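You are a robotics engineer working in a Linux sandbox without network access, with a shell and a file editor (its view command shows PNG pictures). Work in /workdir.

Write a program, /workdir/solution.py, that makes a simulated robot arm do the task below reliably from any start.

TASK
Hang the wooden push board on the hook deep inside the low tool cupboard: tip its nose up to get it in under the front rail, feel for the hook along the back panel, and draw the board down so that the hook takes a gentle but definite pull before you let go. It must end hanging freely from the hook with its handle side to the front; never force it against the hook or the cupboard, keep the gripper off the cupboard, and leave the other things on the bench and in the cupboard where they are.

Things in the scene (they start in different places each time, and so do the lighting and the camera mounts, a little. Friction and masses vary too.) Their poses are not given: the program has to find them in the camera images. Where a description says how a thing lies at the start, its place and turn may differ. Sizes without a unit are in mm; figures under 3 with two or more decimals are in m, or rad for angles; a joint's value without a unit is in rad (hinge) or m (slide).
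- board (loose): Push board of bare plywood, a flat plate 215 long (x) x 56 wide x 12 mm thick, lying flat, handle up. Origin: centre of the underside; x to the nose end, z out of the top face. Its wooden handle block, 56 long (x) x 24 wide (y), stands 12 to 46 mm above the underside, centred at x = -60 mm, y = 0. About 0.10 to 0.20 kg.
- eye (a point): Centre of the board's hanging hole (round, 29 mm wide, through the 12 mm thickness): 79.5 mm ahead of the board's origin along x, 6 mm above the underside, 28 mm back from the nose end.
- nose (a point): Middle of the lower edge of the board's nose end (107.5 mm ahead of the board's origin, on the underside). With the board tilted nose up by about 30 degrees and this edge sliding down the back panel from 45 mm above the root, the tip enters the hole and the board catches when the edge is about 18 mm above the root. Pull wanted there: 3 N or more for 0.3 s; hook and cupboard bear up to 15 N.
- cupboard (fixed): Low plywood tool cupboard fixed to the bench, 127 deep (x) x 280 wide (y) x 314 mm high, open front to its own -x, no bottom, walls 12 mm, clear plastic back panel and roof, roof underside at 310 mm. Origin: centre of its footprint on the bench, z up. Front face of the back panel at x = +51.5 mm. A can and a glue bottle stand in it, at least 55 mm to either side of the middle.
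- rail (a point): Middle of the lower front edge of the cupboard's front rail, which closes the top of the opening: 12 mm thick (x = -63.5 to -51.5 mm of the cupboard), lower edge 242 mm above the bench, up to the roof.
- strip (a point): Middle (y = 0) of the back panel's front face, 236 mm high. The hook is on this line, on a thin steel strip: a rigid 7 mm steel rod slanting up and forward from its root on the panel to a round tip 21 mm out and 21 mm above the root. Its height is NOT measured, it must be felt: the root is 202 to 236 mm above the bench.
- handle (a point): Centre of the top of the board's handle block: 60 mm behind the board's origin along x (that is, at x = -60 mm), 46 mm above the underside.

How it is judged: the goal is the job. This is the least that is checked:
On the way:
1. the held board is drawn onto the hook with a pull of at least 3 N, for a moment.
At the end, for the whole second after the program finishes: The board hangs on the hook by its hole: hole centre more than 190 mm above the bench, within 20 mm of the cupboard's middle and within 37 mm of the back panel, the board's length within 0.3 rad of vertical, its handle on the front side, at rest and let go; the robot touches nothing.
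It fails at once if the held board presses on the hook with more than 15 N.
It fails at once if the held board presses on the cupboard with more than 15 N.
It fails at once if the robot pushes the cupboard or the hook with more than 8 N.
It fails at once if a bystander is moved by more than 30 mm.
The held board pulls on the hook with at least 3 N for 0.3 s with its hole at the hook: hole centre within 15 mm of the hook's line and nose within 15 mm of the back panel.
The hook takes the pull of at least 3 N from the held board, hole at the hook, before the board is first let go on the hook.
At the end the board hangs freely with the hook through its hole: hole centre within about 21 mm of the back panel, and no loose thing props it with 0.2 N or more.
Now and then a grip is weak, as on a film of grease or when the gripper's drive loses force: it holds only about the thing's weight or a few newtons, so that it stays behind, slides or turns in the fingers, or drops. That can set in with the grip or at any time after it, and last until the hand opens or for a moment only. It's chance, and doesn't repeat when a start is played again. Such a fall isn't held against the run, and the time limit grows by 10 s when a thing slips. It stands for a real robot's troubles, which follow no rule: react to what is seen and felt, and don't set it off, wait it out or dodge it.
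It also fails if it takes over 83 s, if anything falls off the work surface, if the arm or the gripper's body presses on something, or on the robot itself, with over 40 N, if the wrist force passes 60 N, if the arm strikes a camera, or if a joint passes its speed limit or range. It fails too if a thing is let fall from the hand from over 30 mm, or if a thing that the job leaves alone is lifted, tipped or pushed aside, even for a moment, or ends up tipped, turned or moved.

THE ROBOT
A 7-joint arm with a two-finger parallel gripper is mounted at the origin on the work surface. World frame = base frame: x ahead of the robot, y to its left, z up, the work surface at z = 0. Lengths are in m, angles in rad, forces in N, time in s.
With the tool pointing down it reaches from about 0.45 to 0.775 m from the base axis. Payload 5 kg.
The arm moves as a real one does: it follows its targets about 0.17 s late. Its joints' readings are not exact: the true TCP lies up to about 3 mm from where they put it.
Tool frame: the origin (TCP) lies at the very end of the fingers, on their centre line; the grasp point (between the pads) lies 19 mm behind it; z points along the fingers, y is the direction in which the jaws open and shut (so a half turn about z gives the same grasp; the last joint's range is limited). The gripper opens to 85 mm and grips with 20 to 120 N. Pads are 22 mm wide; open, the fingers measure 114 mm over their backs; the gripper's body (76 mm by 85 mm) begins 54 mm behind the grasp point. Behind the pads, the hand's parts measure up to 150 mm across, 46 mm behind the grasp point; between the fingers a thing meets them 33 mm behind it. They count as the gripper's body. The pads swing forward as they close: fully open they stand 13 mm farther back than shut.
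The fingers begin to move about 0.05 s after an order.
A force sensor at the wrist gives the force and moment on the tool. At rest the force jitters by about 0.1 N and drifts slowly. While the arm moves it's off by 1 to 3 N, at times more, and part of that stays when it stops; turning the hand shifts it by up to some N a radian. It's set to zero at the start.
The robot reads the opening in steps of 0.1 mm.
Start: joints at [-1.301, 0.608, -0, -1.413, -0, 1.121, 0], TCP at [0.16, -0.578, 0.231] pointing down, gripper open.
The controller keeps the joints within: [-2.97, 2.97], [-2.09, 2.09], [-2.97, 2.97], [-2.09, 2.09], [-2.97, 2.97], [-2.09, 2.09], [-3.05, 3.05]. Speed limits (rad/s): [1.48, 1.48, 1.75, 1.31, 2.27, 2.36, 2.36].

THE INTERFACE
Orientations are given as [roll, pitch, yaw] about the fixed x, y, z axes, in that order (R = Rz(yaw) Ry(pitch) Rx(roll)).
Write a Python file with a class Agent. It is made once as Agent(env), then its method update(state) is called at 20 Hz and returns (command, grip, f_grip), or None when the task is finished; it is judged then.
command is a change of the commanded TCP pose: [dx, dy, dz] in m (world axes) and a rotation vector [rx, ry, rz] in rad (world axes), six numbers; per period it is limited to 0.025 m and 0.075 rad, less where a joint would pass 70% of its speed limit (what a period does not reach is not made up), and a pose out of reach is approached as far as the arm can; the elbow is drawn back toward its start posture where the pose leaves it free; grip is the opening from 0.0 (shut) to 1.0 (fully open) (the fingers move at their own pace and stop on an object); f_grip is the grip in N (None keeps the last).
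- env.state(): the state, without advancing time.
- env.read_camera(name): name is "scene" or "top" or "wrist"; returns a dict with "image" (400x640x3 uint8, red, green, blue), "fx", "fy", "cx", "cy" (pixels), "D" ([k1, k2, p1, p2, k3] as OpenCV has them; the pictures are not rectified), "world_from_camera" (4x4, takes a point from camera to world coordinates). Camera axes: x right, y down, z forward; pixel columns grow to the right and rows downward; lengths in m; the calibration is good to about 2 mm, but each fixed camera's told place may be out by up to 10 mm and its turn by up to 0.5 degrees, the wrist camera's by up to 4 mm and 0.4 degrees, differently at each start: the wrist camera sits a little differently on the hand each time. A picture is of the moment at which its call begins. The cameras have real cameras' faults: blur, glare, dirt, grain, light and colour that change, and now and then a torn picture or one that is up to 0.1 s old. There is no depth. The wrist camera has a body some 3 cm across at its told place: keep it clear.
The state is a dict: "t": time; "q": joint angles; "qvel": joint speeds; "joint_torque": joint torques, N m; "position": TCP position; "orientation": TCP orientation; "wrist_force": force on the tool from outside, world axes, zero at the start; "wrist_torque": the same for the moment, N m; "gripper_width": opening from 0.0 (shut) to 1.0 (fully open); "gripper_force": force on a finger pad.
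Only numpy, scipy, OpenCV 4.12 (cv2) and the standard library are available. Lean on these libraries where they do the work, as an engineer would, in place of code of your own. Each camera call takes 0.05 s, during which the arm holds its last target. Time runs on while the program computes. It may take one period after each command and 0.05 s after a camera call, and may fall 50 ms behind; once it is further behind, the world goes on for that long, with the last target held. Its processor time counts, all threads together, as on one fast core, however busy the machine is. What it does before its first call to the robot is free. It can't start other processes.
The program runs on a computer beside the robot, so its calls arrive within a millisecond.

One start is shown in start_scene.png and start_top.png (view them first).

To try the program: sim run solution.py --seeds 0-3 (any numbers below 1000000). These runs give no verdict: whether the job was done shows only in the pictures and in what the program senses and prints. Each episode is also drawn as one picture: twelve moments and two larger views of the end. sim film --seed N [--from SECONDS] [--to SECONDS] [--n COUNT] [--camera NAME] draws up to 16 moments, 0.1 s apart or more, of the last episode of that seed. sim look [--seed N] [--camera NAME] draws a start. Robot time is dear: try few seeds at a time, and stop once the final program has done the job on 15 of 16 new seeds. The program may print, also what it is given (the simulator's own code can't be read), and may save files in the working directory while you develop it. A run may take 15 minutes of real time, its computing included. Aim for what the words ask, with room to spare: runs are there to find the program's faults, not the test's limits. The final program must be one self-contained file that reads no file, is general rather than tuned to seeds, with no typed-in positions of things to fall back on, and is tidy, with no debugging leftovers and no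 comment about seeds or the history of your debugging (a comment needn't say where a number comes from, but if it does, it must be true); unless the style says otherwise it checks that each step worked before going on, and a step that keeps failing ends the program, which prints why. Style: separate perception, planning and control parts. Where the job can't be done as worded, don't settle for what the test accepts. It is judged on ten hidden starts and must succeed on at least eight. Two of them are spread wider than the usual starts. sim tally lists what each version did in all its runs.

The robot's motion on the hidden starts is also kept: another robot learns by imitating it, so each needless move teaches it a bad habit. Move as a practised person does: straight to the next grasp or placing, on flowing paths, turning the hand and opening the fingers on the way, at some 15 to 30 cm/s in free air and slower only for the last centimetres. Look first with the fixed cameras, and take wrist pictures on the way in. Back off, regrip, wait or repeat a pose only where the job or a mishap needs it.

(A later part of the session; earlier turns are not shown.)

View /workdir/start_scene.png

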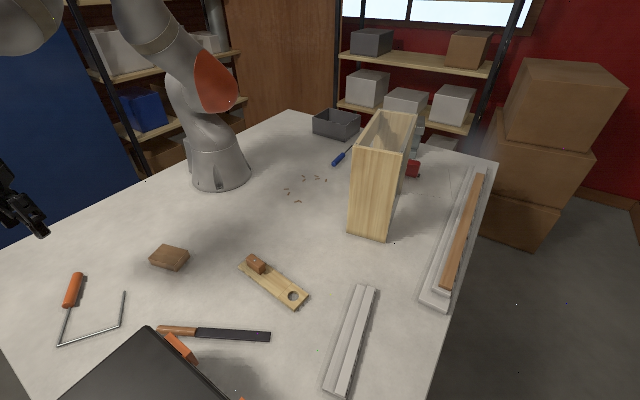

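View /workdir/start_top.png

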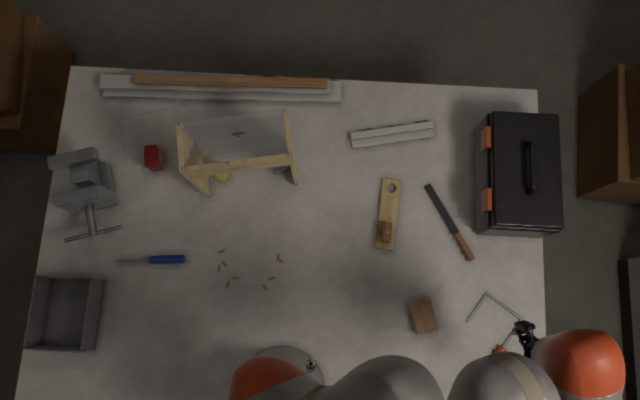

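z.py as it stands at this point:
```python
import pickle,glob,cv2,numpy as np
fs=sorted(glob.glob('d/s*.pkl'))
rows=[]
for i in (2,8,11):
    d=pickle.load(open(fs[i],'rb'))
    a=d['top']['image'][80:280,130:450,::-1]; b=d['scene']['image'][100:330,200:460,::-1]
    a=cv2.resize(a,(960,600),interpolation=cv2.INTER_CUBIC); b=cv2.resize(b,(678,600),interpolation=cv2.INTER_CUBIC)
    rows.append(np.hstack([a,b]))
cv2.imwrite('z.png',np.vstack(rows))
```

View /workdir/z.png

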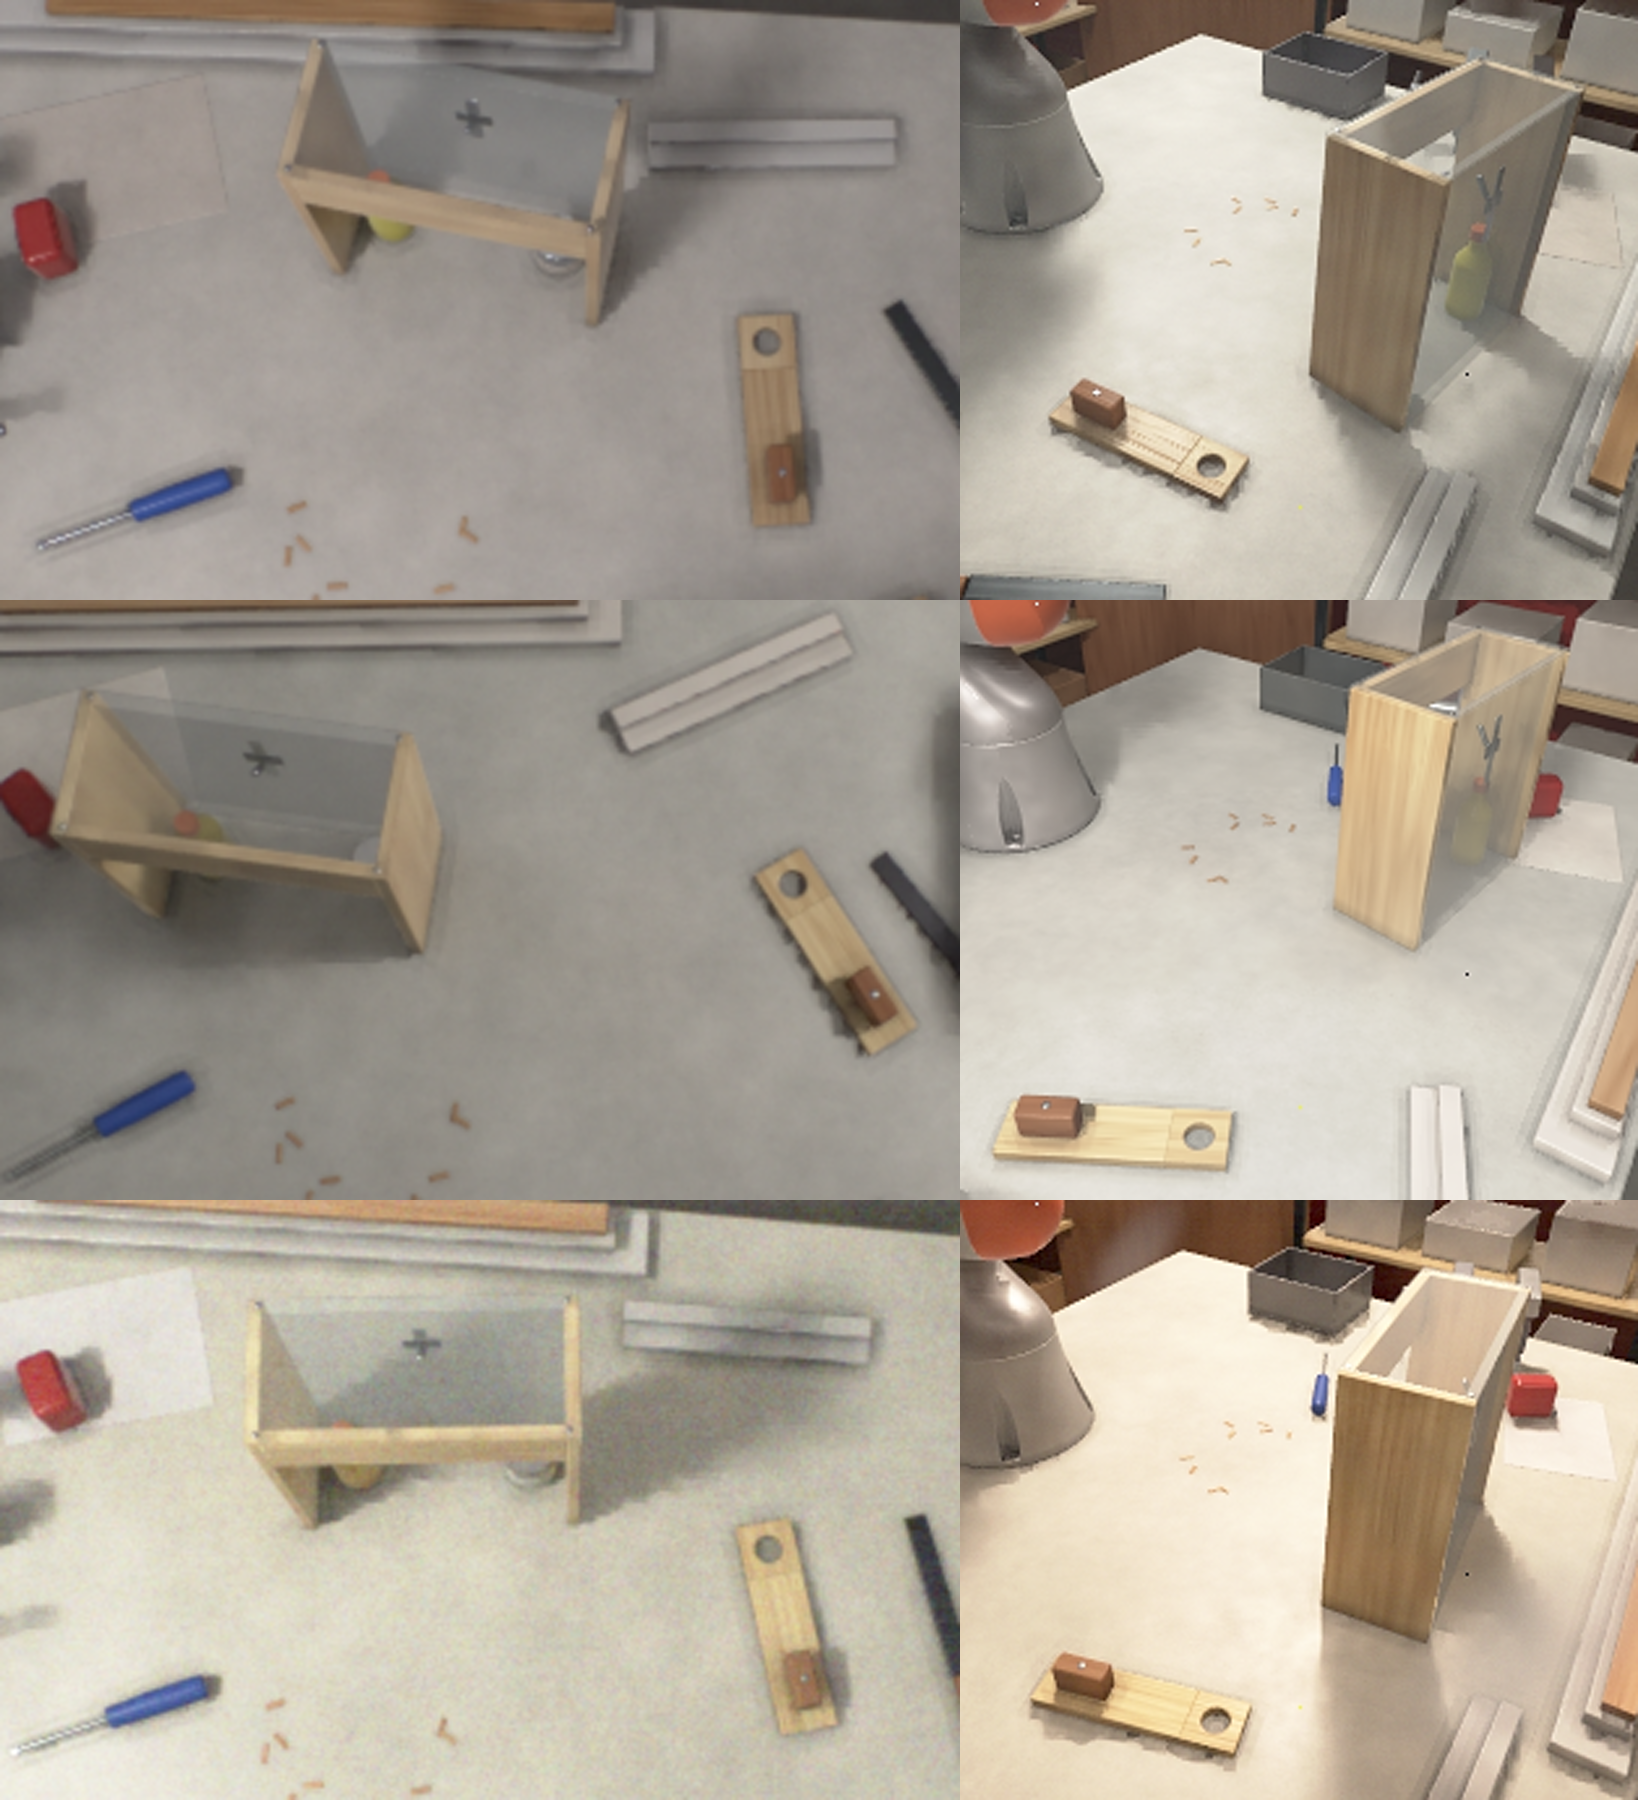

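```bash
cd /workdir; cat > z.py <<'E'
import pickle,glob,cv2,numpy as np
fs=sorted(glob.glob('d/s*.pkl'))
out=[]
for f in fs:
    d=pickle.load(open(f,'rb')); row=[]
    for c,sl in (('top',np.s_[60:330,120:470]),('scene',np.s_[80:350,150:500])):
        im=cv2.GaussianBlur(d[c]['image'].astype(np.float32),(0,0),0.8)
        w=(im[...,0]+im[...,1])/2; b=im[...,2]
        g=np.median((w/(b+1))[sl])
        m=(w-g*b)/(w+10)
        row.append(np.clip(m[sl]*500+40,0,255).astype(np.uint8))
    out.append(np.hstack(row))
cv2.imwrite('z.png',np.vstack([np.hstack(out[i*2:i*2+2]) for i in range(8)]))
E
python3 z.py
```

View /workdir/z.png

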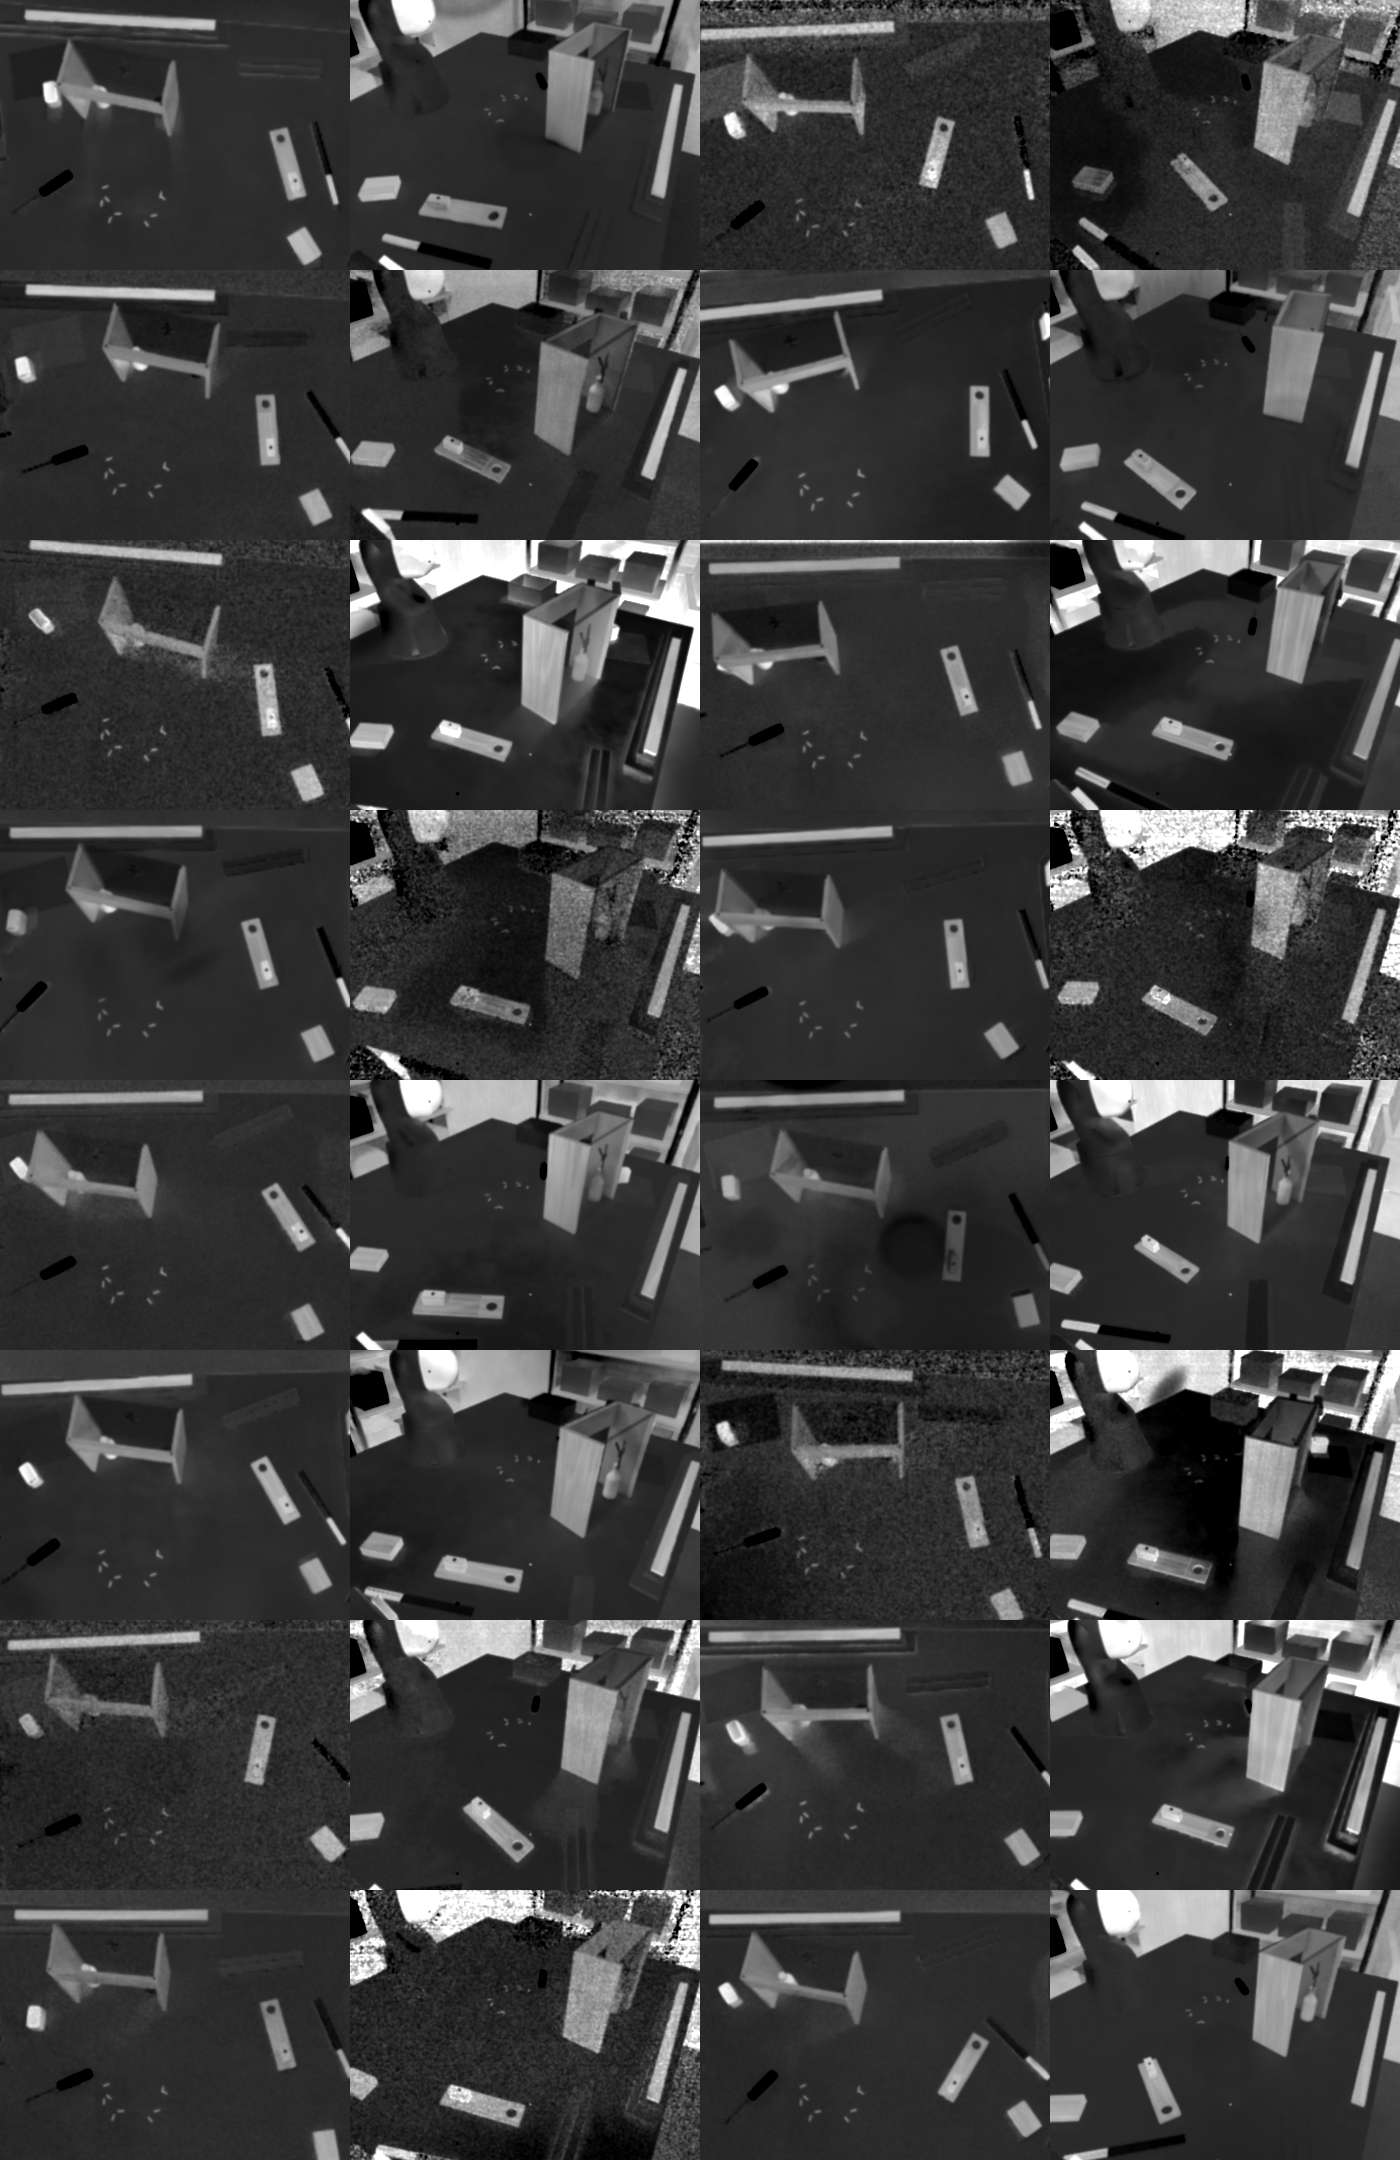

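```bash
cd /workdir; cat > p1.py <<'E'
"""Hang the push board on the hook inside the tool cupboard.

Perception fits box models of board and cupboard to the edges of the wood in the pictures.
Planning turns their poses into hand paths that respect the arm's reach and the cupboard.
Control follows those paths, feels for panel and hook, and recovers from slips.
"""
import itertools
from collections import deque

import cv2
import numpy as np
from scipy.interpolate import CubicSpline
from scipy.spatial.transform import Rotation

cv2.setNumThreads(1)

# ---------------------------------------------------------------- geometry (m, rad)

NOSE = np.array([0.1075, 0.0, 0.0])     # board frame
EYE_X, EYE_RADIUS, THICKNESS = 0.0795, 0.0145, 0.012
PANEL_X, FRONT_X = 0.0515, -0.0635      # cupboard frame
RAIL_Z, ROOF_Z, TOP_Z = 0.242, 0.310, 0.314
ROOT_LOW, ROOT_HIGH = 0.202, 0.236


def pose(position=(0, 0, 0), rotvec=(0, 0, 0)):
    T = np.eye(4)
    T[:3, :3] = cv2.Rodrigues(np.asarray(rotvec, float))[0]
    T[:3, 3] = position
    return T


def flat_pose(x, y, yaw):
    return pose((x, y, 0), (0, 0, yaw))


def inverse(T):
    out = np.eye(4)
    out[:3, :3] = T[:3, :3].T
    out[:3, 3] = -T[:3, :3].T @ T[:3, 3]
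    return out


def transform(T, points):
    return np.asarray(points) @ T[:3, :3].T + T[:3, 3]


def turn_between(A, B):
    """Rotation vector, in world axes, that turns pose A's axes into pose B's."""
    return Rotation.from_matrix(B[:3, :3] @ A[:3, :3].T).as_rotvec()


# ---------------------------------------------------------------- perception

class Shape:
    """A union of boxes, given as (low corner, high corner), with sample points on its edges."""

    def __init__(self, boxes, spacing=0.02, has_eye=False):
        self.boxes = np.array(boxes, float)
        self.corners = np.array([list(itertools.product(*box.T)) for box in self.boxes])
        self.has_eye = has_eye
        points, tangents = [], []
        for box, corners in zip(self.boxes, self.corners):
            for axis, along in enumerate(np.eye(3)):
                length = box[1, axis] - box[0, axis]
                count = int(length / spacing + 0.3)
                for start in corners[corners[:, axis] == box[0, axis]]:
                    points += [start + along * length * (k + 1) / (count + 1) for k in range(count)]
                    tangents += [along] * count
        if has_eye:
            angles = np.linspace(0, 2 * np.pi, 20, endpoint=False)
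            radial = np.c_[np.cos(angles), np.sin(angles), 0 * angles]
            self.rims = [EYE_RADIUS * radial + (EYE_X, 0, z) for z in (0, THICKNESS)]
            for rim in self.rims:
                points += list(rim)
                tangents += list(np.cross((0, 0, 1), radial))
        self.points, self.tangents = np.array(points), np.array(tangents)

    def covers(self, shape_from_camera, rays):
        """Which of the camera's rays meet the shape."""
        origin = shape_from_camera[:3, 3]
        rays = rays @ shape_from_camera[:3, :3].T + 1e-12
        slabs = (self.boxes[:, :, None, :] - origin) / rays
        enter, leave = slabs.min(1).max(2), slabs.max(1).min(2)
        hits = (enter < leave) & (leave > 0)
        if self.has_eye:
            off_centre = [origin[:2] + rays[:, :2] * (z - origin[2]) / rays[:, 2:] - (EYE_X, 0)
                          for z in (0, THICKNESS)]
            hits[0] &= np.linalg.norm(off_centre, axis=2).max(0) > EYE_RADIUS
        return hits.any(0)


BOARD = Shape([((-0.1075, -0.028, 0), (0.1075, 0.028, THICKNESS)),
               ((-0.088, -0.012, THICKNESS), (-0.032, 0.012, 0.046))], spacing=0.008, has_eye=True)
CUPBOARD = Shape([((FRONT_X, -0.140, 0), (-FRONT_X, -0.128, ROOF_Z)),
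                  ((FRONT_X, 0.128, 0), (-FRONT_X, 0.140, ROOF_Z)),
                  ((FRONT_X, -0.128, RAIL_Z), (FRONT_X + 0.012, 0.128, ROOF_Z))], spacing=0.012)


class Picture:
    """One camera picture, reduced to how much yellower than the bench each pixel is."""

    def __init__(self, name, shot):
        self.name = name
        self.world_from_camera = np.array(shot["world_from_camera"])
        self.K = np.array([[shot["fx"], 0, shot["cx"]], [0, shot["fy"], shot["cy"]], [0, 0, 1]])
        self.D = np.array(shot["D"], float)
        image = cv2.GaussianBlur(shot["image"].astype(np.float32), (0, 0), 0.9)
        warm, blue = (image[..., 0] + image[..., 1]) / 2, image[..., 2]
        sample_warm, sample_blue = warm[::6, ::6], blue[::6, ::6]
        bench = sample_blue > np.percentile(sample_blue, 70)
        self.yellow = warm - blue * np.median(sample_warm[bench] / sample_blue[bench])
        self.light = warm + 8
        self.size = np.array(blue.shape[::-1])

    def project(self, points):
        plane = points[:, :2] / np.maximum(points[:, 2:], 1e-3)
        r2 = np.minimum((plane ** 2).sum(1, keepdims=True), 9)
        return plane * (1 + r2 * (self.D[0] + r2 * self.D[1])) * self.K.diagonal()[:2] + self.K[:2, 2]

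    def rays(self, pixels):
        plane = cv2.undistortPoints(np.asarray(pixels, float).reshape(-1, 1, 2), self.K, self.D)[:, 0]
        return np.c_[plane, np.ones(len(plane))]

    def on_level(self, pixel, height):
        """World point at the given height that is seen at a pixel."""
        origin = self.world_from_camera[:3, 3]
        ray = self.world_from_camera[:3, :3] @ self.rays(pixel)[0]
        return origin + ray * (height - origin[2]) / ray[2]

    def wood(self):
        return np.clip(self.yellow / self.light, 0, 0.25)

    def silhouette(self, shape, world_from_shape, margin=6):
        """The shape drawn as a small template, and the pixel of the template's corner."""
        T = inverse(self.world_from_camera) @ world_from_shape
        boxes = self.project(transform(T, shape.corners.reshape(-1, 3)))
        corner = np.floor(boxes.min(0)).astype(int) - margin
        template = np.zeros((np.ceil(boxes.max(0)).astype(int) + margin - corner)[::-1], np.uint8)
        polygons = [(box, 255) for box in boxes.reshape(-1, 8, 2)]
        if shape.has_eye:
            polygons.append((self.project(transform(T, shape.rims[1])), 0))
        for polygon, value in polygons:
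            hull = cv2.convexHull(np.int32((polygon - corner) * 16))
            cv2.fillConvexPoly(template, hull, value, cv2.LINE_AA, 4)
        return template.astype(np.float32), corner

    def outline(self, shape, camera_from_shape, blockers=()):
        """Sample points on the shape's visible outline, and their outward normals in the picture."""
        points = transform(camera_from_shape, shape.points)
        pixels = self.project(points)
        keep = (points[:, 2] > 0.02) & (pixels > 6).all(1) & (pixels < self.size - 7).all(1)
        if not keep.any():
            return np.zeros((0, 3)), np.zeros((0, 2))
        pixels = pixels[keep]
        along = self.project(points[keep] + 1e-4 * shape.tangents[keep] @ camera_from_shape[:3, :3].T) - pixels
        normals = along[:, ::-1] * (1, -1) / (np.linalg.norm(along, axis=1, keepdims=True) + 1e-12)
        T = inverse(camera_from_shape)
        ahead, behind = (shape.covers(T, self.rays(pixels + side * normals)) for side in (0.4, -0.4))
        normals[ahead] *= -1
        good = (ahead != behind) & ~shape.covers(T, self.rays(pixels + 3 * normals))
        for blocker, blocker_from_camera in blockers:
            for side in (-4, 4):
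                good &= ~blocker.covers(blocker_from_camera, self.rays(pixels + side * normals))
        return shape.points[keep][good], normals[good]

    def find_edges(self, pixels, normals, reach):
        """Offset along each normal to the clearest step from wood to non-wood, and whether there is one."""
        steps = np.arange(-reach - 2, reach + 2.1, 0.5)
        grid = np.float32(pixels[:, None] + steps[None, :, None] * normals[:, None])
        sideways = np.float32(normals[:, None, ::-1] * (1, -1))
        yellow, light = (sum(cv2.remap(layer, grid + side * sideways, None, cv2.INTER_LINEAR,
                                       borderMode=cv2.BORDER_REPLICATE) for side in (-1.5, 0, 1.5))
                         for layer in (self.yellow, self.light))
        drop = yellow[:, :-6] - yellow[:, 6:]
        steps = steps[3:-3]
        best = 1 + np.argmax((drop * np.exp(-0.5 * (steps / reach) ** 2))[:, 1:-1], axis=1)
        rows = np.arange(len(best))
        before, peak, after = (drop[rows, best + k] for k in (-1, 0, 1))
        shift = np.clip((after - before) / np.maximum(2 * peak - before - after, 1e-6) / 2, -1, 1)
        found = (peak > 0.06 * light[rows, best]) & (yellow[rows, best] > 0.08 * light[rows, best])
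        return steps[best] + 0.5 * shift, found


def search(picture, shape, height, areas, yaws):
    """Best match of a shape standing on the bench among the wooden patches: (score, (x, y, yaw))."""
    pad, slack = 150, 22
    wood = picture.wood()
    mask = np.uint8(cv2.GaussianBlur(wood, (0, 0), 1.2) > 0.12)
    _, _, stats, centres = cv2.connectedComponentsWithStats(mask)
    wood = cv2.copyMakeBorder(wood, pad, pad, pad, pad, cv2.BORDER_CONSTANT, value=0)
    best = (0.0, None)
    for pixels, centre in zip(stats[1:, cv2.CC_STAT_AREA], centres[1:]):
        spot = picture.on_level(centre, height)
        area = pixels * (np.linalg.norm(spot - picture.world_from_camera[:3, 3]) / picture.K[0, 0]) ** 2
        if not (areas[0] < area < areas[1] and 0.25 < np.hypot(*spot[:2]) < 0.9):
            continue
        for yaw in yaws + np.arctan2(spot[1], spot[0]):
            template, corner = picture.silhouette(shape, flat_pose(spot[0], spot[1], yaw))
            (u, v), (h, w) = corner + pad - slack, template.shape
            window = wood[max(v, 0):v + h + 2 * slack, max(u, 0):u + w + 2 * slack]
            if window.shape != (h + 2 * slack, w + 2 * slack):
                continue
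            _, score, _, at = cv2.minMaxLoc(cv2.matchTemplate(window, template, cv2.TM_CCOEFF_NORMED))
            if score > best[0]:
                best = (score, (*picture.on_level(centre + at - slack, height)[:2], yaw))
    return best


class Estimator:
    """Iterated Kalman filter over the things' poses and the errors of the camera mounts.

    "board" and "cupboard" are (x, y, yaw) on the bench. "held" is (x, z, pitch): how the board sits
    between the jaws, against the planned grasp. "shake" is one picture's own error in camera pose.
    """
    SIZES = {"board": 3, "cupboard": 3, "held": 3, "top": 6, "scene": 6, "wrist": 6, "shake": 6}

    def __init__(self):
        ends = np.cumsum(list(self.SIZES.values()))
        self.at = {name: np.arange(end - size, end) for (name, size), end in zip(self.SIZES.items(), ends)}
        self.x, self.P = np.zeros(ends[-1]), np.eye(ends[-1])
        for name, shift, turn in (("top", 0.005, 0.0045), ("scene", 0.005, 0.0045), ("wrist", 0.0022, 0.0035)):
            self.reset(name, 0, [shift] * 3 + [turn] * 3)

    def __getitem__(self, name):
        return self.x[self.at[name]]

    def reset(self, name, value, sigmas):
        i = self.at[name]
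        self.x[i], self.P[i, :], self.P[:, i] = value, 0, 0
        self.loosen(name, np.diag(np.square(sigmas)))

    def loosen(self, name, covariance):
        self.P[np.ix_(self.at[name], self.at[name])] += covariance

    def sigma(self, name):
        return np.sqrt(self.P.diagonal()[self.at[name]])

    def fit(self, picture, name, shape, told_camera_from_shape, reaches, shake, blockers=(), needed=0.45):
        """Fit a shape's outline. The estimate is only kept, and True returned, if enough of it agrees."""
        self.reset("shake", 0, np.full(6, 1e-5))
        self.loosen("shake", shake)

        def camera_from_shape(x):
            error = x[self.at[picture.name]] + x[self.at["shake"]]
            return inverse(pose(error[:3], error[3:])) @ told_camera_from_shape(x[self.at[name]])

        x, prior = self.x.copy(), np.linalg.inv(self.P)
        for reach in reaches:
            points, normals = picture.outline(shape, camera_from_shape(x), blockers)
            if len(points) < 15:
                return False
            pixels = picture.project(transform(camera_from_shape(x), points))
            offsets, found = picture.find_edges(pixels, normals, reach)
            J = np.zeros((len(points), len(x)))
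            for i in np.r_[self.at[name], self.at[picture.name]]:
                moved = picture.project(transform(camera_from_shape(x + 1e-5 * np.eye(len(x))[i]), points))
                J[:, i] = ((moved - pixels) * normals).sum(1) / 1e-5
            J[:, self.at["shake"]] = J[:, self.at[picture.name]]
            step = np.zeros(len(x))
            for scale in np.geomspace(reach, max(reach / 5, 0.8), 5):
                weights = found / (1 + ((offsets - J @ step) / scale) ** 2) ** 2 / 2.0 ** 2
                information = prior + J.T @ (weights[:, None] * J)
                step = np.linalg.solve(information, J.T @ (weights * offsets) + prior @ (self.x - x))
            x += step
        self.agree = np.mean(found & (np.abs(offsets - J @ step) < 1.5))
        self.last = (camera_from_shape(x), points, normals, found & (np.abs(offsets - J @ step) < 1.5))
        if self.agree < needed:
            return False
        self.x, self.P = x, np.linalg.inv(information)
        return True
E
cat > t1.py <<'E'
from p1 import *
import pickle,glob,time
np.set_printoptions(precision=4,suppress=True,linewidth=200)
out=[]
for f in sorted(glob.glob('d/s*.pkl')):
    d=pickle.load(open(f,'rb')); t=time.process_time()
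    P={c:Picture(c,d[c]) for c in ('top','scene','wrist')}
    b=search(P['top'],BOARD,0.012,(0.006,0.025),np.radians(np.arange(0,360,6)))
    c=search(P['top'],CUPBOARD,0.25,(0.006,0.06),np.radians(np.arange(-54,55,6)))
    t1=time.process_time()
    E=Estimator(); E.reset('board',b[1],(.02,.02,.1)); E.reset('cupboard',c[1],(.02,.02,.1))
    ag=[]; ims=[]
    for cam in ('top','scene','wrist'):
        im=cv2.resize(d[cam]['image'][...,::-1],None,fx=2,fy=2,interpolation=cv2.INTER_CUBIC)
        for n,s in (('board',BOARD),('cupboard',CUPBOARD)):
            if cam=='wrist' and n=='cupboard': continue
            p=P[cam]
            E.fit(p,n,s,lambda v:inverse(p.world_from_camera)@flat_pose(*v),(8,4,3),np.diag([1e-6]*6))
            ag.append(E.agree)
            T,pts,nn,ok=E.last
            for u,o in zip(p.project(transform(T,pts)),ok): cv2.circle(im,tuple(np.int32(u*2+1)),1,(0,255,0) if o else (0,0,255),-1)
        ims.append(im)
        if cam=='scene': b2=E['board'].copy()
    out.append(np.hstack([ims[0][160:600,240:920],ims[1][200:640,360:920],ims[2][340:780,:400]]))
    C=E['cupboard']; pn=transform(flat_pose(*C),[PANEL_X,0,0])
    print('%.2f %.2f'%(b[0],c[0]),E['board'],(E['board']-b2),C,'r %.3f rel %.2f'%(np.hypot(*pn[:2]),C[2]-np.arctan2(pn[1],pn[0])),np.round(ag,2),E.sigma('cupboard'),'%.2f %.2f'%(t1-t,time.process_time()-t1))
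cv2.imwrite('z.png',np.vstack([out[i] for i in (1,4,7,9)]))
E
OMP_NUM_THREADS=1 python3 t1.py
```

View /workdir/z.png

```text
0.95 0.76 [ 0.4983 -0.3273  0.3279] [0.0007 0.0051 0.0027] [ 0.6275  0.1656 -0.0847] r 0.698 rel -0.32 [1.   0.78 0.87 0.62 0.49] [0.0036 0.0037 0.0089] 0.89 0.12
0.96 0.78 [ 0.5168 -0.1997 -0.2846] [0.0007 0.0051 0.0018] [ 0.6429  0.1607 -0.0419] r 0.712 rel -0.27 [1.   0.8  0.98 0.58 0.67] [0.0038 0.0038 0.0079] 0.99 0.10
0.94 0.80 [ 0.5012 -0.2592  0.1225] [0.0019 0.0022 0.0053] [ 0.6699  0.0543 -0.1429] r 0.722 rel -0.21 [1.   0.72 0.89 0.55 0.68] [0.0037 0.0036 0.009 ] 0.93 0.09
0.91 0.61 [ 0.4939 -0.3295 -0.1191] [0.0025 0.0034 0.0037] [0.665  0.1746 0.1833] r 0.739 rel -0.07 [1.   0.9  0.99 0.8  0.77] [0.0036 0.0035 0.0078] 0.77 0.06
0.94 0.84 [ 0.4948 -0.2588  0.2112] [-0.0002  0.0021  0.0023] [ 0.6222  0.0601 -0.1692] r 0.675 rel -0.25 [0.99 0.8  1.   0.8  0.6 ] [0.0036 0.0035 0.0056] 0.71 0.06
0.96 0.86 [ 0.5387 -0.26    0.2726] [-0.002   0.0047  0.0014] [0.6078 0.255  0.1109] r 0.709 rel -0.27 [1.   0.73 1.   0.7  0.75] [0.0036 0.0036 0.0062] 0.81 0.06
0.96 0.67 [ 0.5322 -0.2588  0.2795] [-0.0002  0.0068  0.006 ] [ 0.6581  0.1138 -0.2061] r 0.716 rel -0.35 [1.   0.54 1.   0.52 0.72] [0.0036 0.0037 0.0074] 0.93 0.07
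0.94 0.78 [ 0.5181 -0.267   0.0557] [0.0004 0.0011 0.004 ] [ 0.6236  0.2246 -0.0936] r 0.710 rel -0.41 [1.   0.65 1.   0.51 0.68] [0.0039 0.0038 0.0078] 0.93 0.06
0.94 0.84 [ 0.5423 -0.3367  0.5538] [0.0034 0.0018 0.006 ] [ 0.6154  0.2101 -0.1274] r 0.697 rel -0.42 [1.   0.94 0.98 0.81 0.89] [0.0038 0.0036 0.0066] 0.80 0.06
0.64 0.60 [0.635  0.238  1.2031] [0. 0. 0.] [ 0.6045  0.1134 -0.1881] r 0.663 rel -0.35 [0.33 0.59 0.2  0.84 0.84] [0.0049 0.0049 0.0063] 0.48 0.06
0.94 0.83 [ 0.5505 -0.3226  0.4545] [0.0029 0.0022 0.0041] [ 0.6669  0.0964 -0.1719] r 0.723 rel -0.29 [1.   0.85 1.   0.86 0.94] [0.0034 0.0034 0.0061] 0.82 0.06
0.93 0.82 [ 0.5056 -0.2916  0.2796] [0. 0. 0.] [0.6408 0.0726 0.1016] r 0.696 rel -0.01 [0.99 0.83 0.96 0.59 0.38] [0.0047 0.0047 0.0061] 1.13 0.12
0.94 0.87 [ 0.5552 -0.2547 -0.2334] [-0.002   0.0003  0.0034] [ 0.6748  0.1737 -0.0997] r 0.745 rel -0.33 [1.   0.67 1.   0.6  0.77] [0.0036 0.0037 0.007 ] 0.95 0.06
0.93 0.81 [ 0.5511 -0.2544  0.2212] [0.0004 0.006  0.0025] [0.6393 0.1292 0.033 ] r 0.703 rel -0.15 [0.99 0.75 1.   0.83 0.92] [0.0034 0.0035 0.0063] 0.90 0.06
0.93 0.81 [ 0.5501 -0.2955  0.2805] [0.0027 0.0015 0.0061] [ 0.681   0.1854 -0.0562] r 0.755 rel -0.30 [0.99 0.88 0.99 0.88 0.9 ] [0.0036 0.0035 0.006 ] 1.08 0.06
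0.96 0.82 [ 0.4452 -0.2713 -0.5396] [0.0047 0.0044 0.0007] [ 0.6609  0.1757 -0.1813] r 0.731 rel -0.41 [1.   0.94 1.   0.89 0.52] [0.0037 0.0036 0.0058] 0.77 0.06
```

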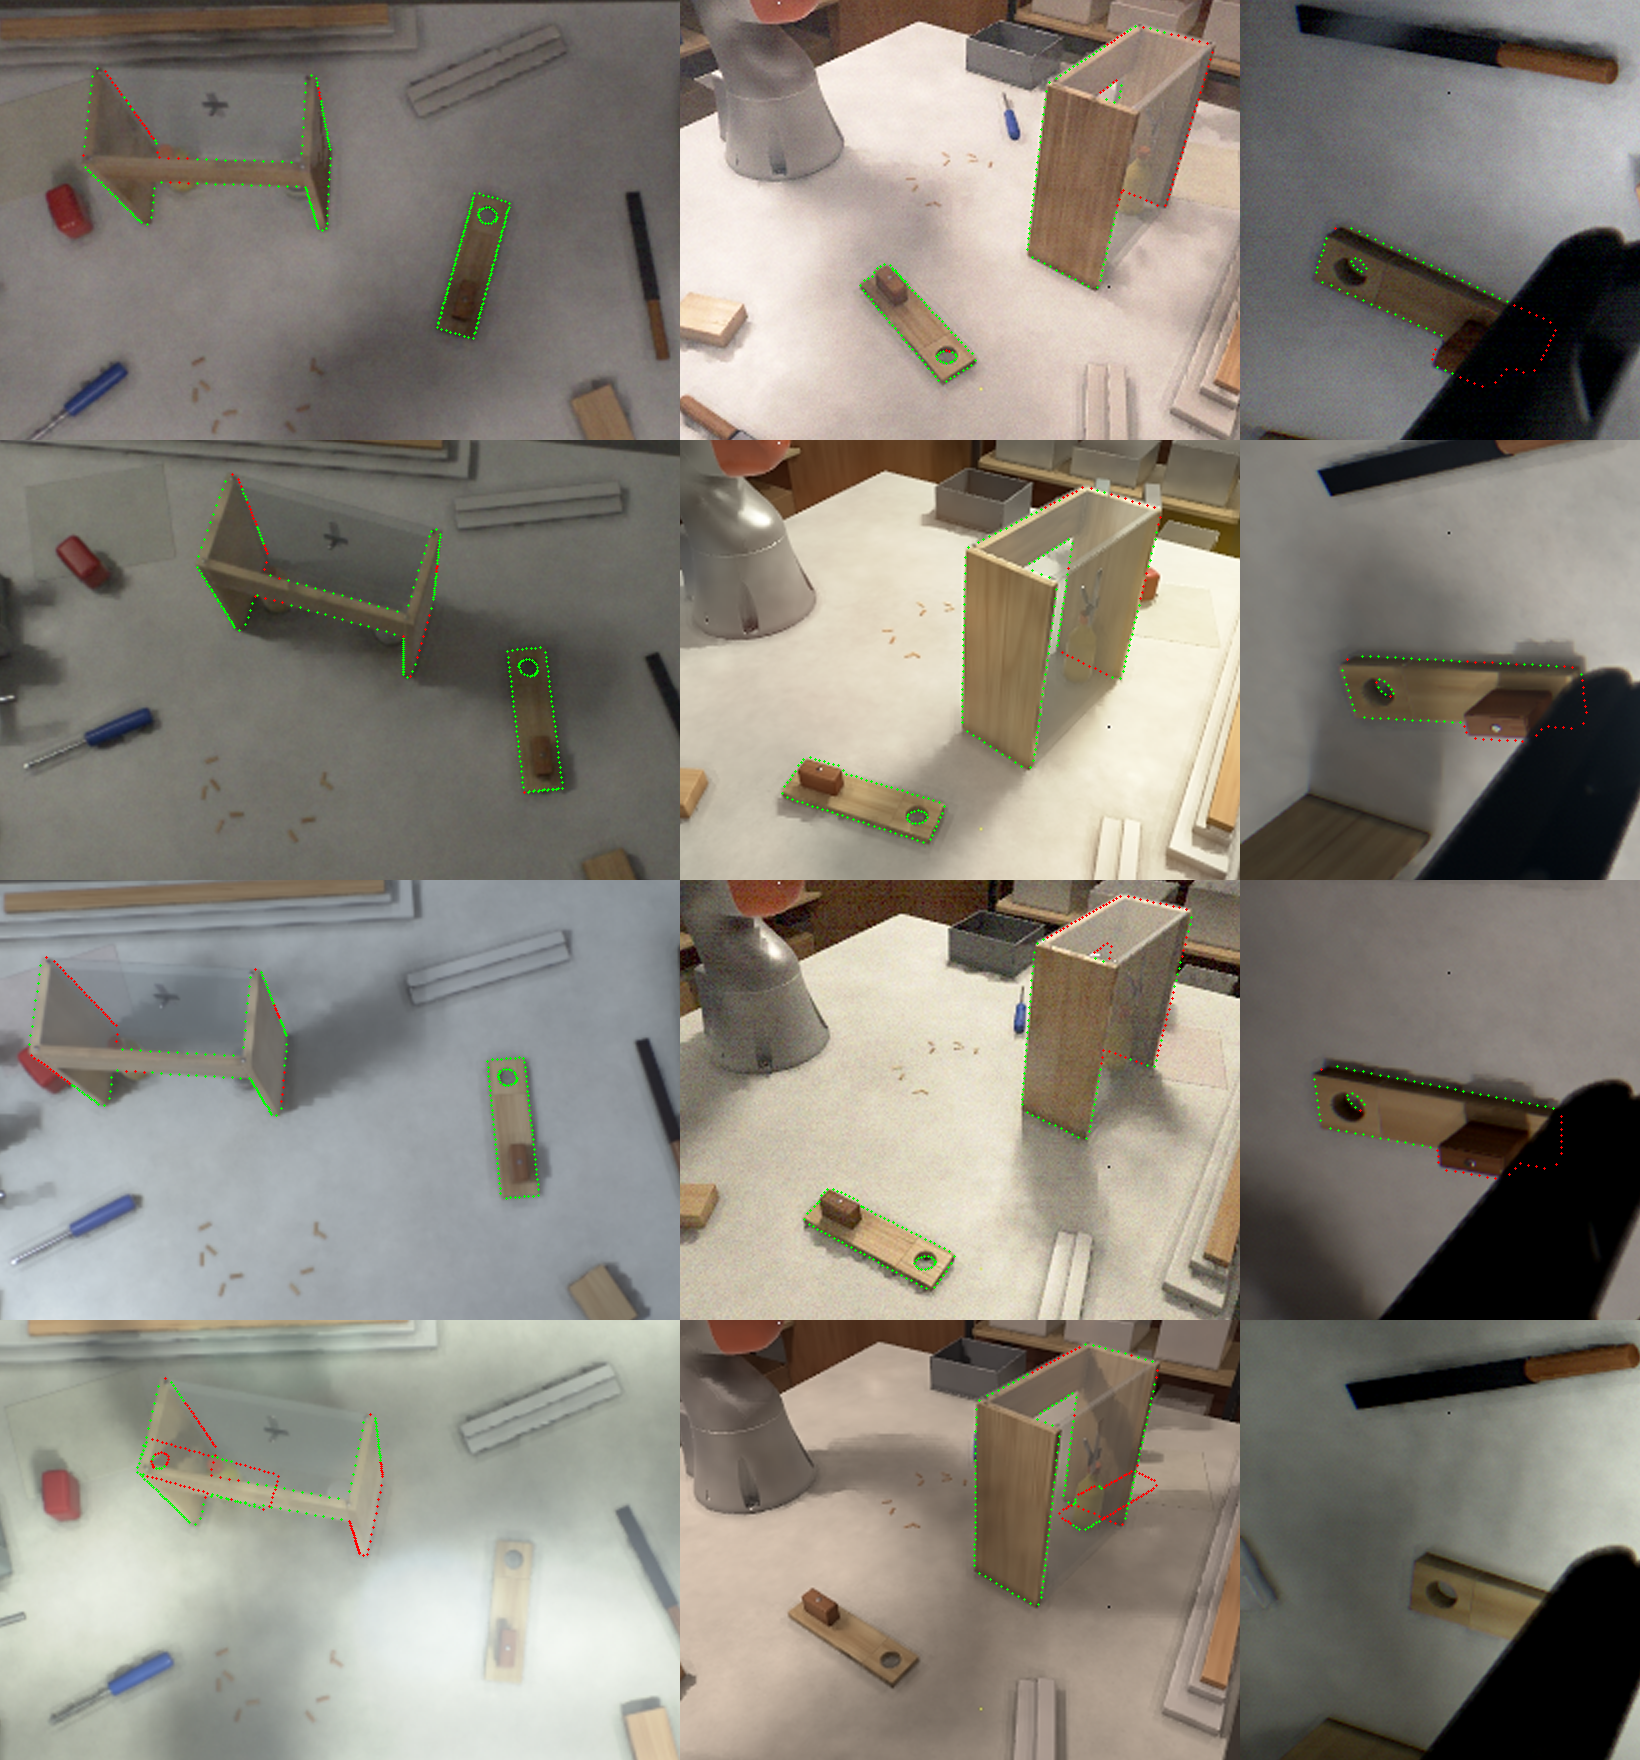

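```bash
cd /workdir; cat > g.py <<'E'
import numpy as np
def rot(v,th): return np.array([v[0]*np.cos(th)-v[1]*np.sin(th), v[0]*np.sin(th)+v[1]*np.cos(th)])
def marg(r,rel,nose,th,ph0,gx,gz=19):
    tcp=np.array(nose)[:,None]+rot((gx-107.5,gz),th); ph=th+ph0
    cam=tcp+rot((71,143),ph); w=tcp+rot((0,299.4),ph)
    L=51.5-w[0]; d=np.sqrt(r*r+L*L-2*r*L*np.cos(rel)+(w[1]-360)**2)
    dx=np.maximum(-63.5-cam[0],0); dz=np.maximum(np.maximum(cam[1]-314,242-cam[1]),0)
    return d-412,np.hypot(dx,dz)-15
th=np.radians(np.arange(20,80,1.))
for r,rel in ((640,0),(663,.35),(675,.25),(696,0),(710,.3),(750,.3)):
  print(r,rel)
  for gx in (-50,-60,-72):
    s=''
    for p in (0,-5,-10,-15,-20,-25):
      s+=' | %3d'%p
      for zn in (277,260,225):
        a,b=marg(r,rel,(51.5,zn),th,np.radians(p),gx); ok=(a>5)&(b>12)
        s+=' %2d-%2d'%(np.degrees(th[ok]).min(),np.degrees(th[ok]).max()) if ok.any() else '   -  '
    print(gx,s)
E
python3 g.py
```

```text
640 0
-50  |   0   -     -     -   |  -5 20-24 20-23 20-21 | -10 20-29 20-28 20-20 | -15 20-34 20-33   -   | -20 20-40 20-35   -   | -25 20-43 20-33   -  
-60  |   0   -     -     -   |  -5 20-22 20-21   -   | -10 20-27 20-26   -   | -15 20-32 20-31   -   | -20 20-38 20-32   -   | -25 20-39 20-29   -  
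-72  |   0   -     -     -   |  -5 20-20   -     -   | -10 20-25 20-24   -   | -15 20-29 20-29   -   | -20 20-36 20-29   -   | -25 20-35 20-26   -  
663 0.35
-50  |   0 20-29 20-28 20-79 |  -5 20-34 20-33 20-79 | -10 20-40 20-39 20-20 | -15 20-47 20-37   -   | -20 20-44 20-35   -   | -25 20-43 20-33 79-79
-60  |   0 20-27 20-26 20-79 |  -5 20-32 20-31 20-79 | -10 20-38 20-37 34-35 | -15 20-44 20-36   -   | -20 20-41 20-32   -   | -25 20-39 20-29 78-79
-72  |   0 20-25 20-79 20-79 |  -5 20-29 20-29 20-79 | -10 20-35 20-34 27-79 | -15 20-41 20-41 37-39 | -20 20-39 20-29   -   | -25 20-35 20-26 77-79
675 0.25
-50  |   0 20-28 20-27 20-79 |  -5 20-34 20-33 20-31 | -10 20-40 20-39 20-20 | -15 20-46 20-37   -   | -20 20-44 20-35   -   | -25 20-43 20-33   -  
-60  |   0 20-26 20-25 20-79 |  -5 20-32 20-31 20-29 | -10 20-37 20-36 34-35 | -15 20-44 20-36   -   | -20 20-41 20-32   -   | -25 20-39 20-29   -  
-72  |   0 20-24 20-23 20-79 |  -5 20-29 20-28 20-79 | -10 20-35 20-34 27-32 | -15 20-41 20-40 37-39 | -20 20-39 20-29   -   | -25 20-35 20-26 79-79
696 0
-50  |   0 20-29 20-28 20-79 |  -5 20-35 20-34 20-33 | -10 20-41 20-40 20-20 | -15 20-48 20-37   -   | -20 20-44 20-35   -   | -25 20-43 20-33 79-79
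-60  |   0 20-27 20-26 20-79 |  -5 20-33 20-32 20-29 | -10 20-39 20-38 34-37 | -15 20-46 20-36   -   | -20 20-41 20-32   -   | -25 20-39 20-29 76-79
-72  |   0 20-25 20-24 20-79 |  -5 20-29 20-29 20-79 | -10 20-36 20-35 27-34 | -15 20-43 20-42 37-41 | -20 20-39 20-29   -   | -25 20-35 20-26 76-79
710 0.3
-50  |   0 20-79 20-79 20-79 |  -5 20-79 20-79 20-79 | -10 20-79 20-79 20-79 | -15 20-79 20-79 53-79 | -20 20-44 20-35 73-79 | -25 20-43 20-33 79-79
-60  |   0 20-79 20-79 20-79 |  -5 20-79 20-79 20-79 | -10 20-79 20-79 34-79 | -15 20-79 20-79 46-79 | -20 20-41 20-32 67-79 | -25 20-39 20-29 74-79
-72  |   0 20-79 20-79 20-79 |  -5 20-79 20-79 20-79 | -10 20-79 20-79 27-79 | -15 20-79 20-79 37-79 | -20 20-73 20-79 55-79 | -25 20-35 20-26 68-79
750 0.3
-50  |   0 20-79 20-79 20-79 |  -5 20-79 20-79 20-79 | -10 20-79 20-79 20-79 | -15 20-79 20-79 53-79 | -20 20-44 20-35 73-79 | -25 20-43 20-33 79-79
-60  |   0 20-79 20-79 20-79 |  -5 20-79 20-79 20-79 | -10 20-79 20-79 34-79 | -15 20-79 20-79 46-79 | -20 20-41 20-32 67-79 | -25 20-39 20-29 74-79
-72  |   0 20-79 20-79 20-79 |  -5 20-79 20-79 20-79 | -10 20-79 20-79 27-79 | -15 20-79 20-79 37-79 | -20 20-73 20-79 55-79 | -25 20-35 20-26 68-79
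```

```bash
cd /workdir; python3 - <<'E'
s=open('p1.py').read()
s=s.replace("from scipy.interpolate import CubicSpline","from scipy.interpolate import BSpline")
a=s.index("def search("); b=s.index("class Estimator")
s=s[:a]+'''def search(picture, shape, height, areas, yaws):
    """Best match of a shape standing on the bench among the wooden patches: (score, (x, y, yaw)).

    Yaws are counted from the direction in which the patch lies from the robot.
    """
    pad, slack = 100, 10 if height > 0.1 else 4
    wood = cv2.pyrDown(picture.wood())
    mask = np.uint8(wood > 0.07)
    _, _, stats, centres = cv2.connectedComponentsWithStats(mask)
    wood = cv2.copyMakeBorder(wood, pad, pad, pad, pad, cv2.BORDER_CONSTANT, value=0)
    best = (0.0, None)
    for pixels, centre in zip(4 * stats[1:, cv2.CC_STAT_AREA], 2 * centres[1:]):
        if pixels < 200:
            continue
        spot = picture.on_level(centre, height)
        sight = spot - picture.world_from_camera[:3, 3]
        area = pixels * (sight @ picture.world_from_camera[:3, 2] / picture.K[0, 0]) ** 2
        if not (areas[0] < area < areas[1] and 0.25 < np.hypot(*spot[:2]) < 0.9):
            continue
        for yaw in yaws + np.arctan2(spot[1], spot[0]):
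            template, corner = picture.silhouette(shape, flat_pose(spot[0], spot[1], yaw))
            (u, v), (h, w) = corner + pad - slack, template.shape
            window = wood[max(v, 0):v + h + 2 * slack, max(u, 0):u + w + 2 * slack]
            if window.shape != (h + 2 * slack, w + 2 * slack):
                continue
            _, score, _, at = cv2.minMaxLoc(cv2.matchTemplate(window, template, cv2.TM_CCOEFF_NORMED))
            if score > best[0]:
                best = (score, (*picture.on_level(centre + 2 * (np.array(at) - slack), height)[:2], yaw))
    return best


'''+s[b:]
s=s.replace('''        return np.clip(self.yellow / self.light, 0, 0.25)
''','''        """Wood against its surroundings, which evens out glare and coloured light."""
        wood = self.yellow / self.light
        coarse = np.uint8(np.clip(cv2.resize(wood, None, fx=0.125, fy=0.125, interpolation=cv2.INTER_AREA) * 400 + 100,
                                  0, 255))
        surround = (cv2.resize(cv2.medianBlur(coarse, 15), tuple(self.size)).astype(np.float32) - 100) / 400
        return np.clip(wood - surround, 0, 0.2)
''')
s=s.replace('''margin=6):
        """The shape drawn as a small template, and the pixel of the template's corner."""''','''margin=3):
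        """The shape drawn as a template for the half-size picture, and the pixel of its corner."""''')
s=s.replace("shape.corners.reshape(-1, 3)))\n","shape.corners.reshape(-1, 3))) / 2\n").replace("shape.rims[1])), 0))","shape.rims[1])) / 2, 0))")
s=s.replace('''        for polygon, value in polygons:
            hull = cv2.convexHull(np.int32((polygon - corner) * 16))
            cv2.fillConvexPoly(template, hull, value, cv2.LINE_AA, 4)
        return template.astype(np.float32), corner''','''        fine = cv2.resize(template, None, fx=3, fy=3)
        for polygon, value in polygons:
            hull = cv2.convexHull(np.int32((polygon - corner) * 3 + 1.5))
            cv2.fillConvexPoly(fine, hull, value)
        return cv2.resize(fine, template.shape[::-1], interpolation=cv2.INTER_AREA).astype(np.float32), corner''')
open('p1.py','w').write(s)
E
sed -i 's/0,360,6/0,360,10/; s/-54,55,6/-48,49,8/; s/(0.006,0.025)/(0.007,0.025)/; s/(0.006,0.06)/(0.010,0.07)/' t1.py
sed -i "s/^    t1=time.process_time()/    t1=time.process_time(); bs=search(P['scene'],BOARD,0.012,(0.005,0.025),np.radians(np.arange(0,360,10)));cs=search(P['scene'],CUPBOARD,0.17,(0.02,0.2),np.radians(np.arange(-48,49,8)));print('     ',np.round(bs[0],2),np.round(bs[1],3),cs[0],cs[1] and np.round(cs[1],3))/" t1.py
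OMP_NUM_THREADS=1 python3 t1.py
```

```text
      0.94 [ 0.493 -0.328  0.283] 0.7409092783927917 [-0.443  0.478  1.282]
0.95 0.79 [ 0.4982 -0.3269  0.3246] [0.0005 0.0054 0.0013] [ 0.6277  0.166  -0.0859] r 0.698 rel -0.32 [1.   0.77 0.88 0.62 0.47] [0.0036 0.0037 0.009 ] 0.42 0.41
      0.9 [ 0.513 -0.2   -0.202] 0.6468367576599121 [0.59  0.138 0.479]
0.91 0.78 [ 0.5167 -0.1997 -0.2837] [0.0009 0.005  0.0017] [ 0.6427  0.1608 -0.042 ] r 0.712 rel -0.27 [1.   0.79 0.98 0.58 0.67] [0.0038 0.0038 0.0078] 0.30 0.49
      0.88 [ 0.504 -0.258  0.046] 0.578109860420227 [-0.649  0.095  2.289]
0.89 0.80 [ 0.5013 -0.2592  0.1233] [0.0019 0.0022 0.0051] [ 0.67    0.0543 -0.1426] r 0.722 rel -0.21 [1.   0.72 0.89 0.55 0.68] [0.0037 0.0036 0.0088] 0.31 0.40
      0.93 [ 0.502 -0.341 -0.069] 0.70671546459198 [0.653 0.177 0.259]
0.93 0.64 [ 0.4942 -0.3295 -0.1177] [0.0023 0.0034 0.0035] [0.6652 0.1746 0.1836] r 0.739 rel -0.07 [1.   0.88 0.99 0.79 0.79] [0.0036 0.0035 0.008 ] 0.25 0.42
      0.96 [ 0.492 -0.257  0.212] 0.5350009799003601 [-0.702  0.094 -3.955]
0.95 0.86 [ 0.495  -0.2587  0.2109] [-0.0003  0.0021  0.0024] [ 0.6223  0.0602 -0.1696] r 0.675 rel -0.25 [0.99 0.79 1.   0.8  0.6 ] [0.0036 0.0035 0.0056] 0.34 0.57
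      0.96 [ 0.548 -0.268  0.247] 0.6953598260879517 [0.592 0.186 0.42 ]
0.96 0.91 [ 0.5387 -0.26    0.2722] [-0.002   0.0047  0.0016] [0.6078 0.255  0.1112] r 0.709 rel -0.27 [0.99 0.73 1.   0.7  0.75] [0.0036 0.0036 0.0062] 0.39 0.41
      0.93 [ 0.525 -0.262  0.231] 0.6587938070297241 [-0.688  0.103 -3.689]
0.96 0.79 [ 0.5323 -0.2593  0.2788] [-0.0003  0.0072  0.0058] [ 0.658   0.1131 -0.2054] r 0.716 rel -0.35 [0.99 0.54 1.   0.51 0.73] [0.0036 0.0037 0.0076] 0.34 0.48
      0.96 [ 0.518 -0.271  0.046] 0.634310245513916 [0.594 0.152 0.433]
0.97 0.81 [ 0.5181 -0.267   0.0558] [0.0004 0.0012 0.0041] [ 0.6236  0.2245 -0.0939] r 0.710 rel -0.41 [1.   0.65 0.99 0.5  0.68] [0.0039 0.0038 0.0078] 0.20 0.37
      0.9 [ 0.542 -0.346  0.477] 0.556092381477356 [0.641 0.001 0.523]
0.94 0.84 [ 0.5424 -0.3366  0.553 ] [0.0035 0.0016 0.0068] [ 0.6155  0.2103 -0.128 ] r 0.697 rel -0.42 [1.   0.95 0.96 0.81 0.89] [0.0038 0.0036 0.0066] 0.26 0.43
      0.94 [ 0.434 -0.24  -0.152] 0.7034317255020142 [-0.716  0.095  2.251]
Traceback (most recent call last):
  File "/workdir/t1.py", line 19, in <module>
    ag.append(E.agree)
              ^^^^^^^
AttributeError: 'Estimator' object has no attribute 'agree'
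```

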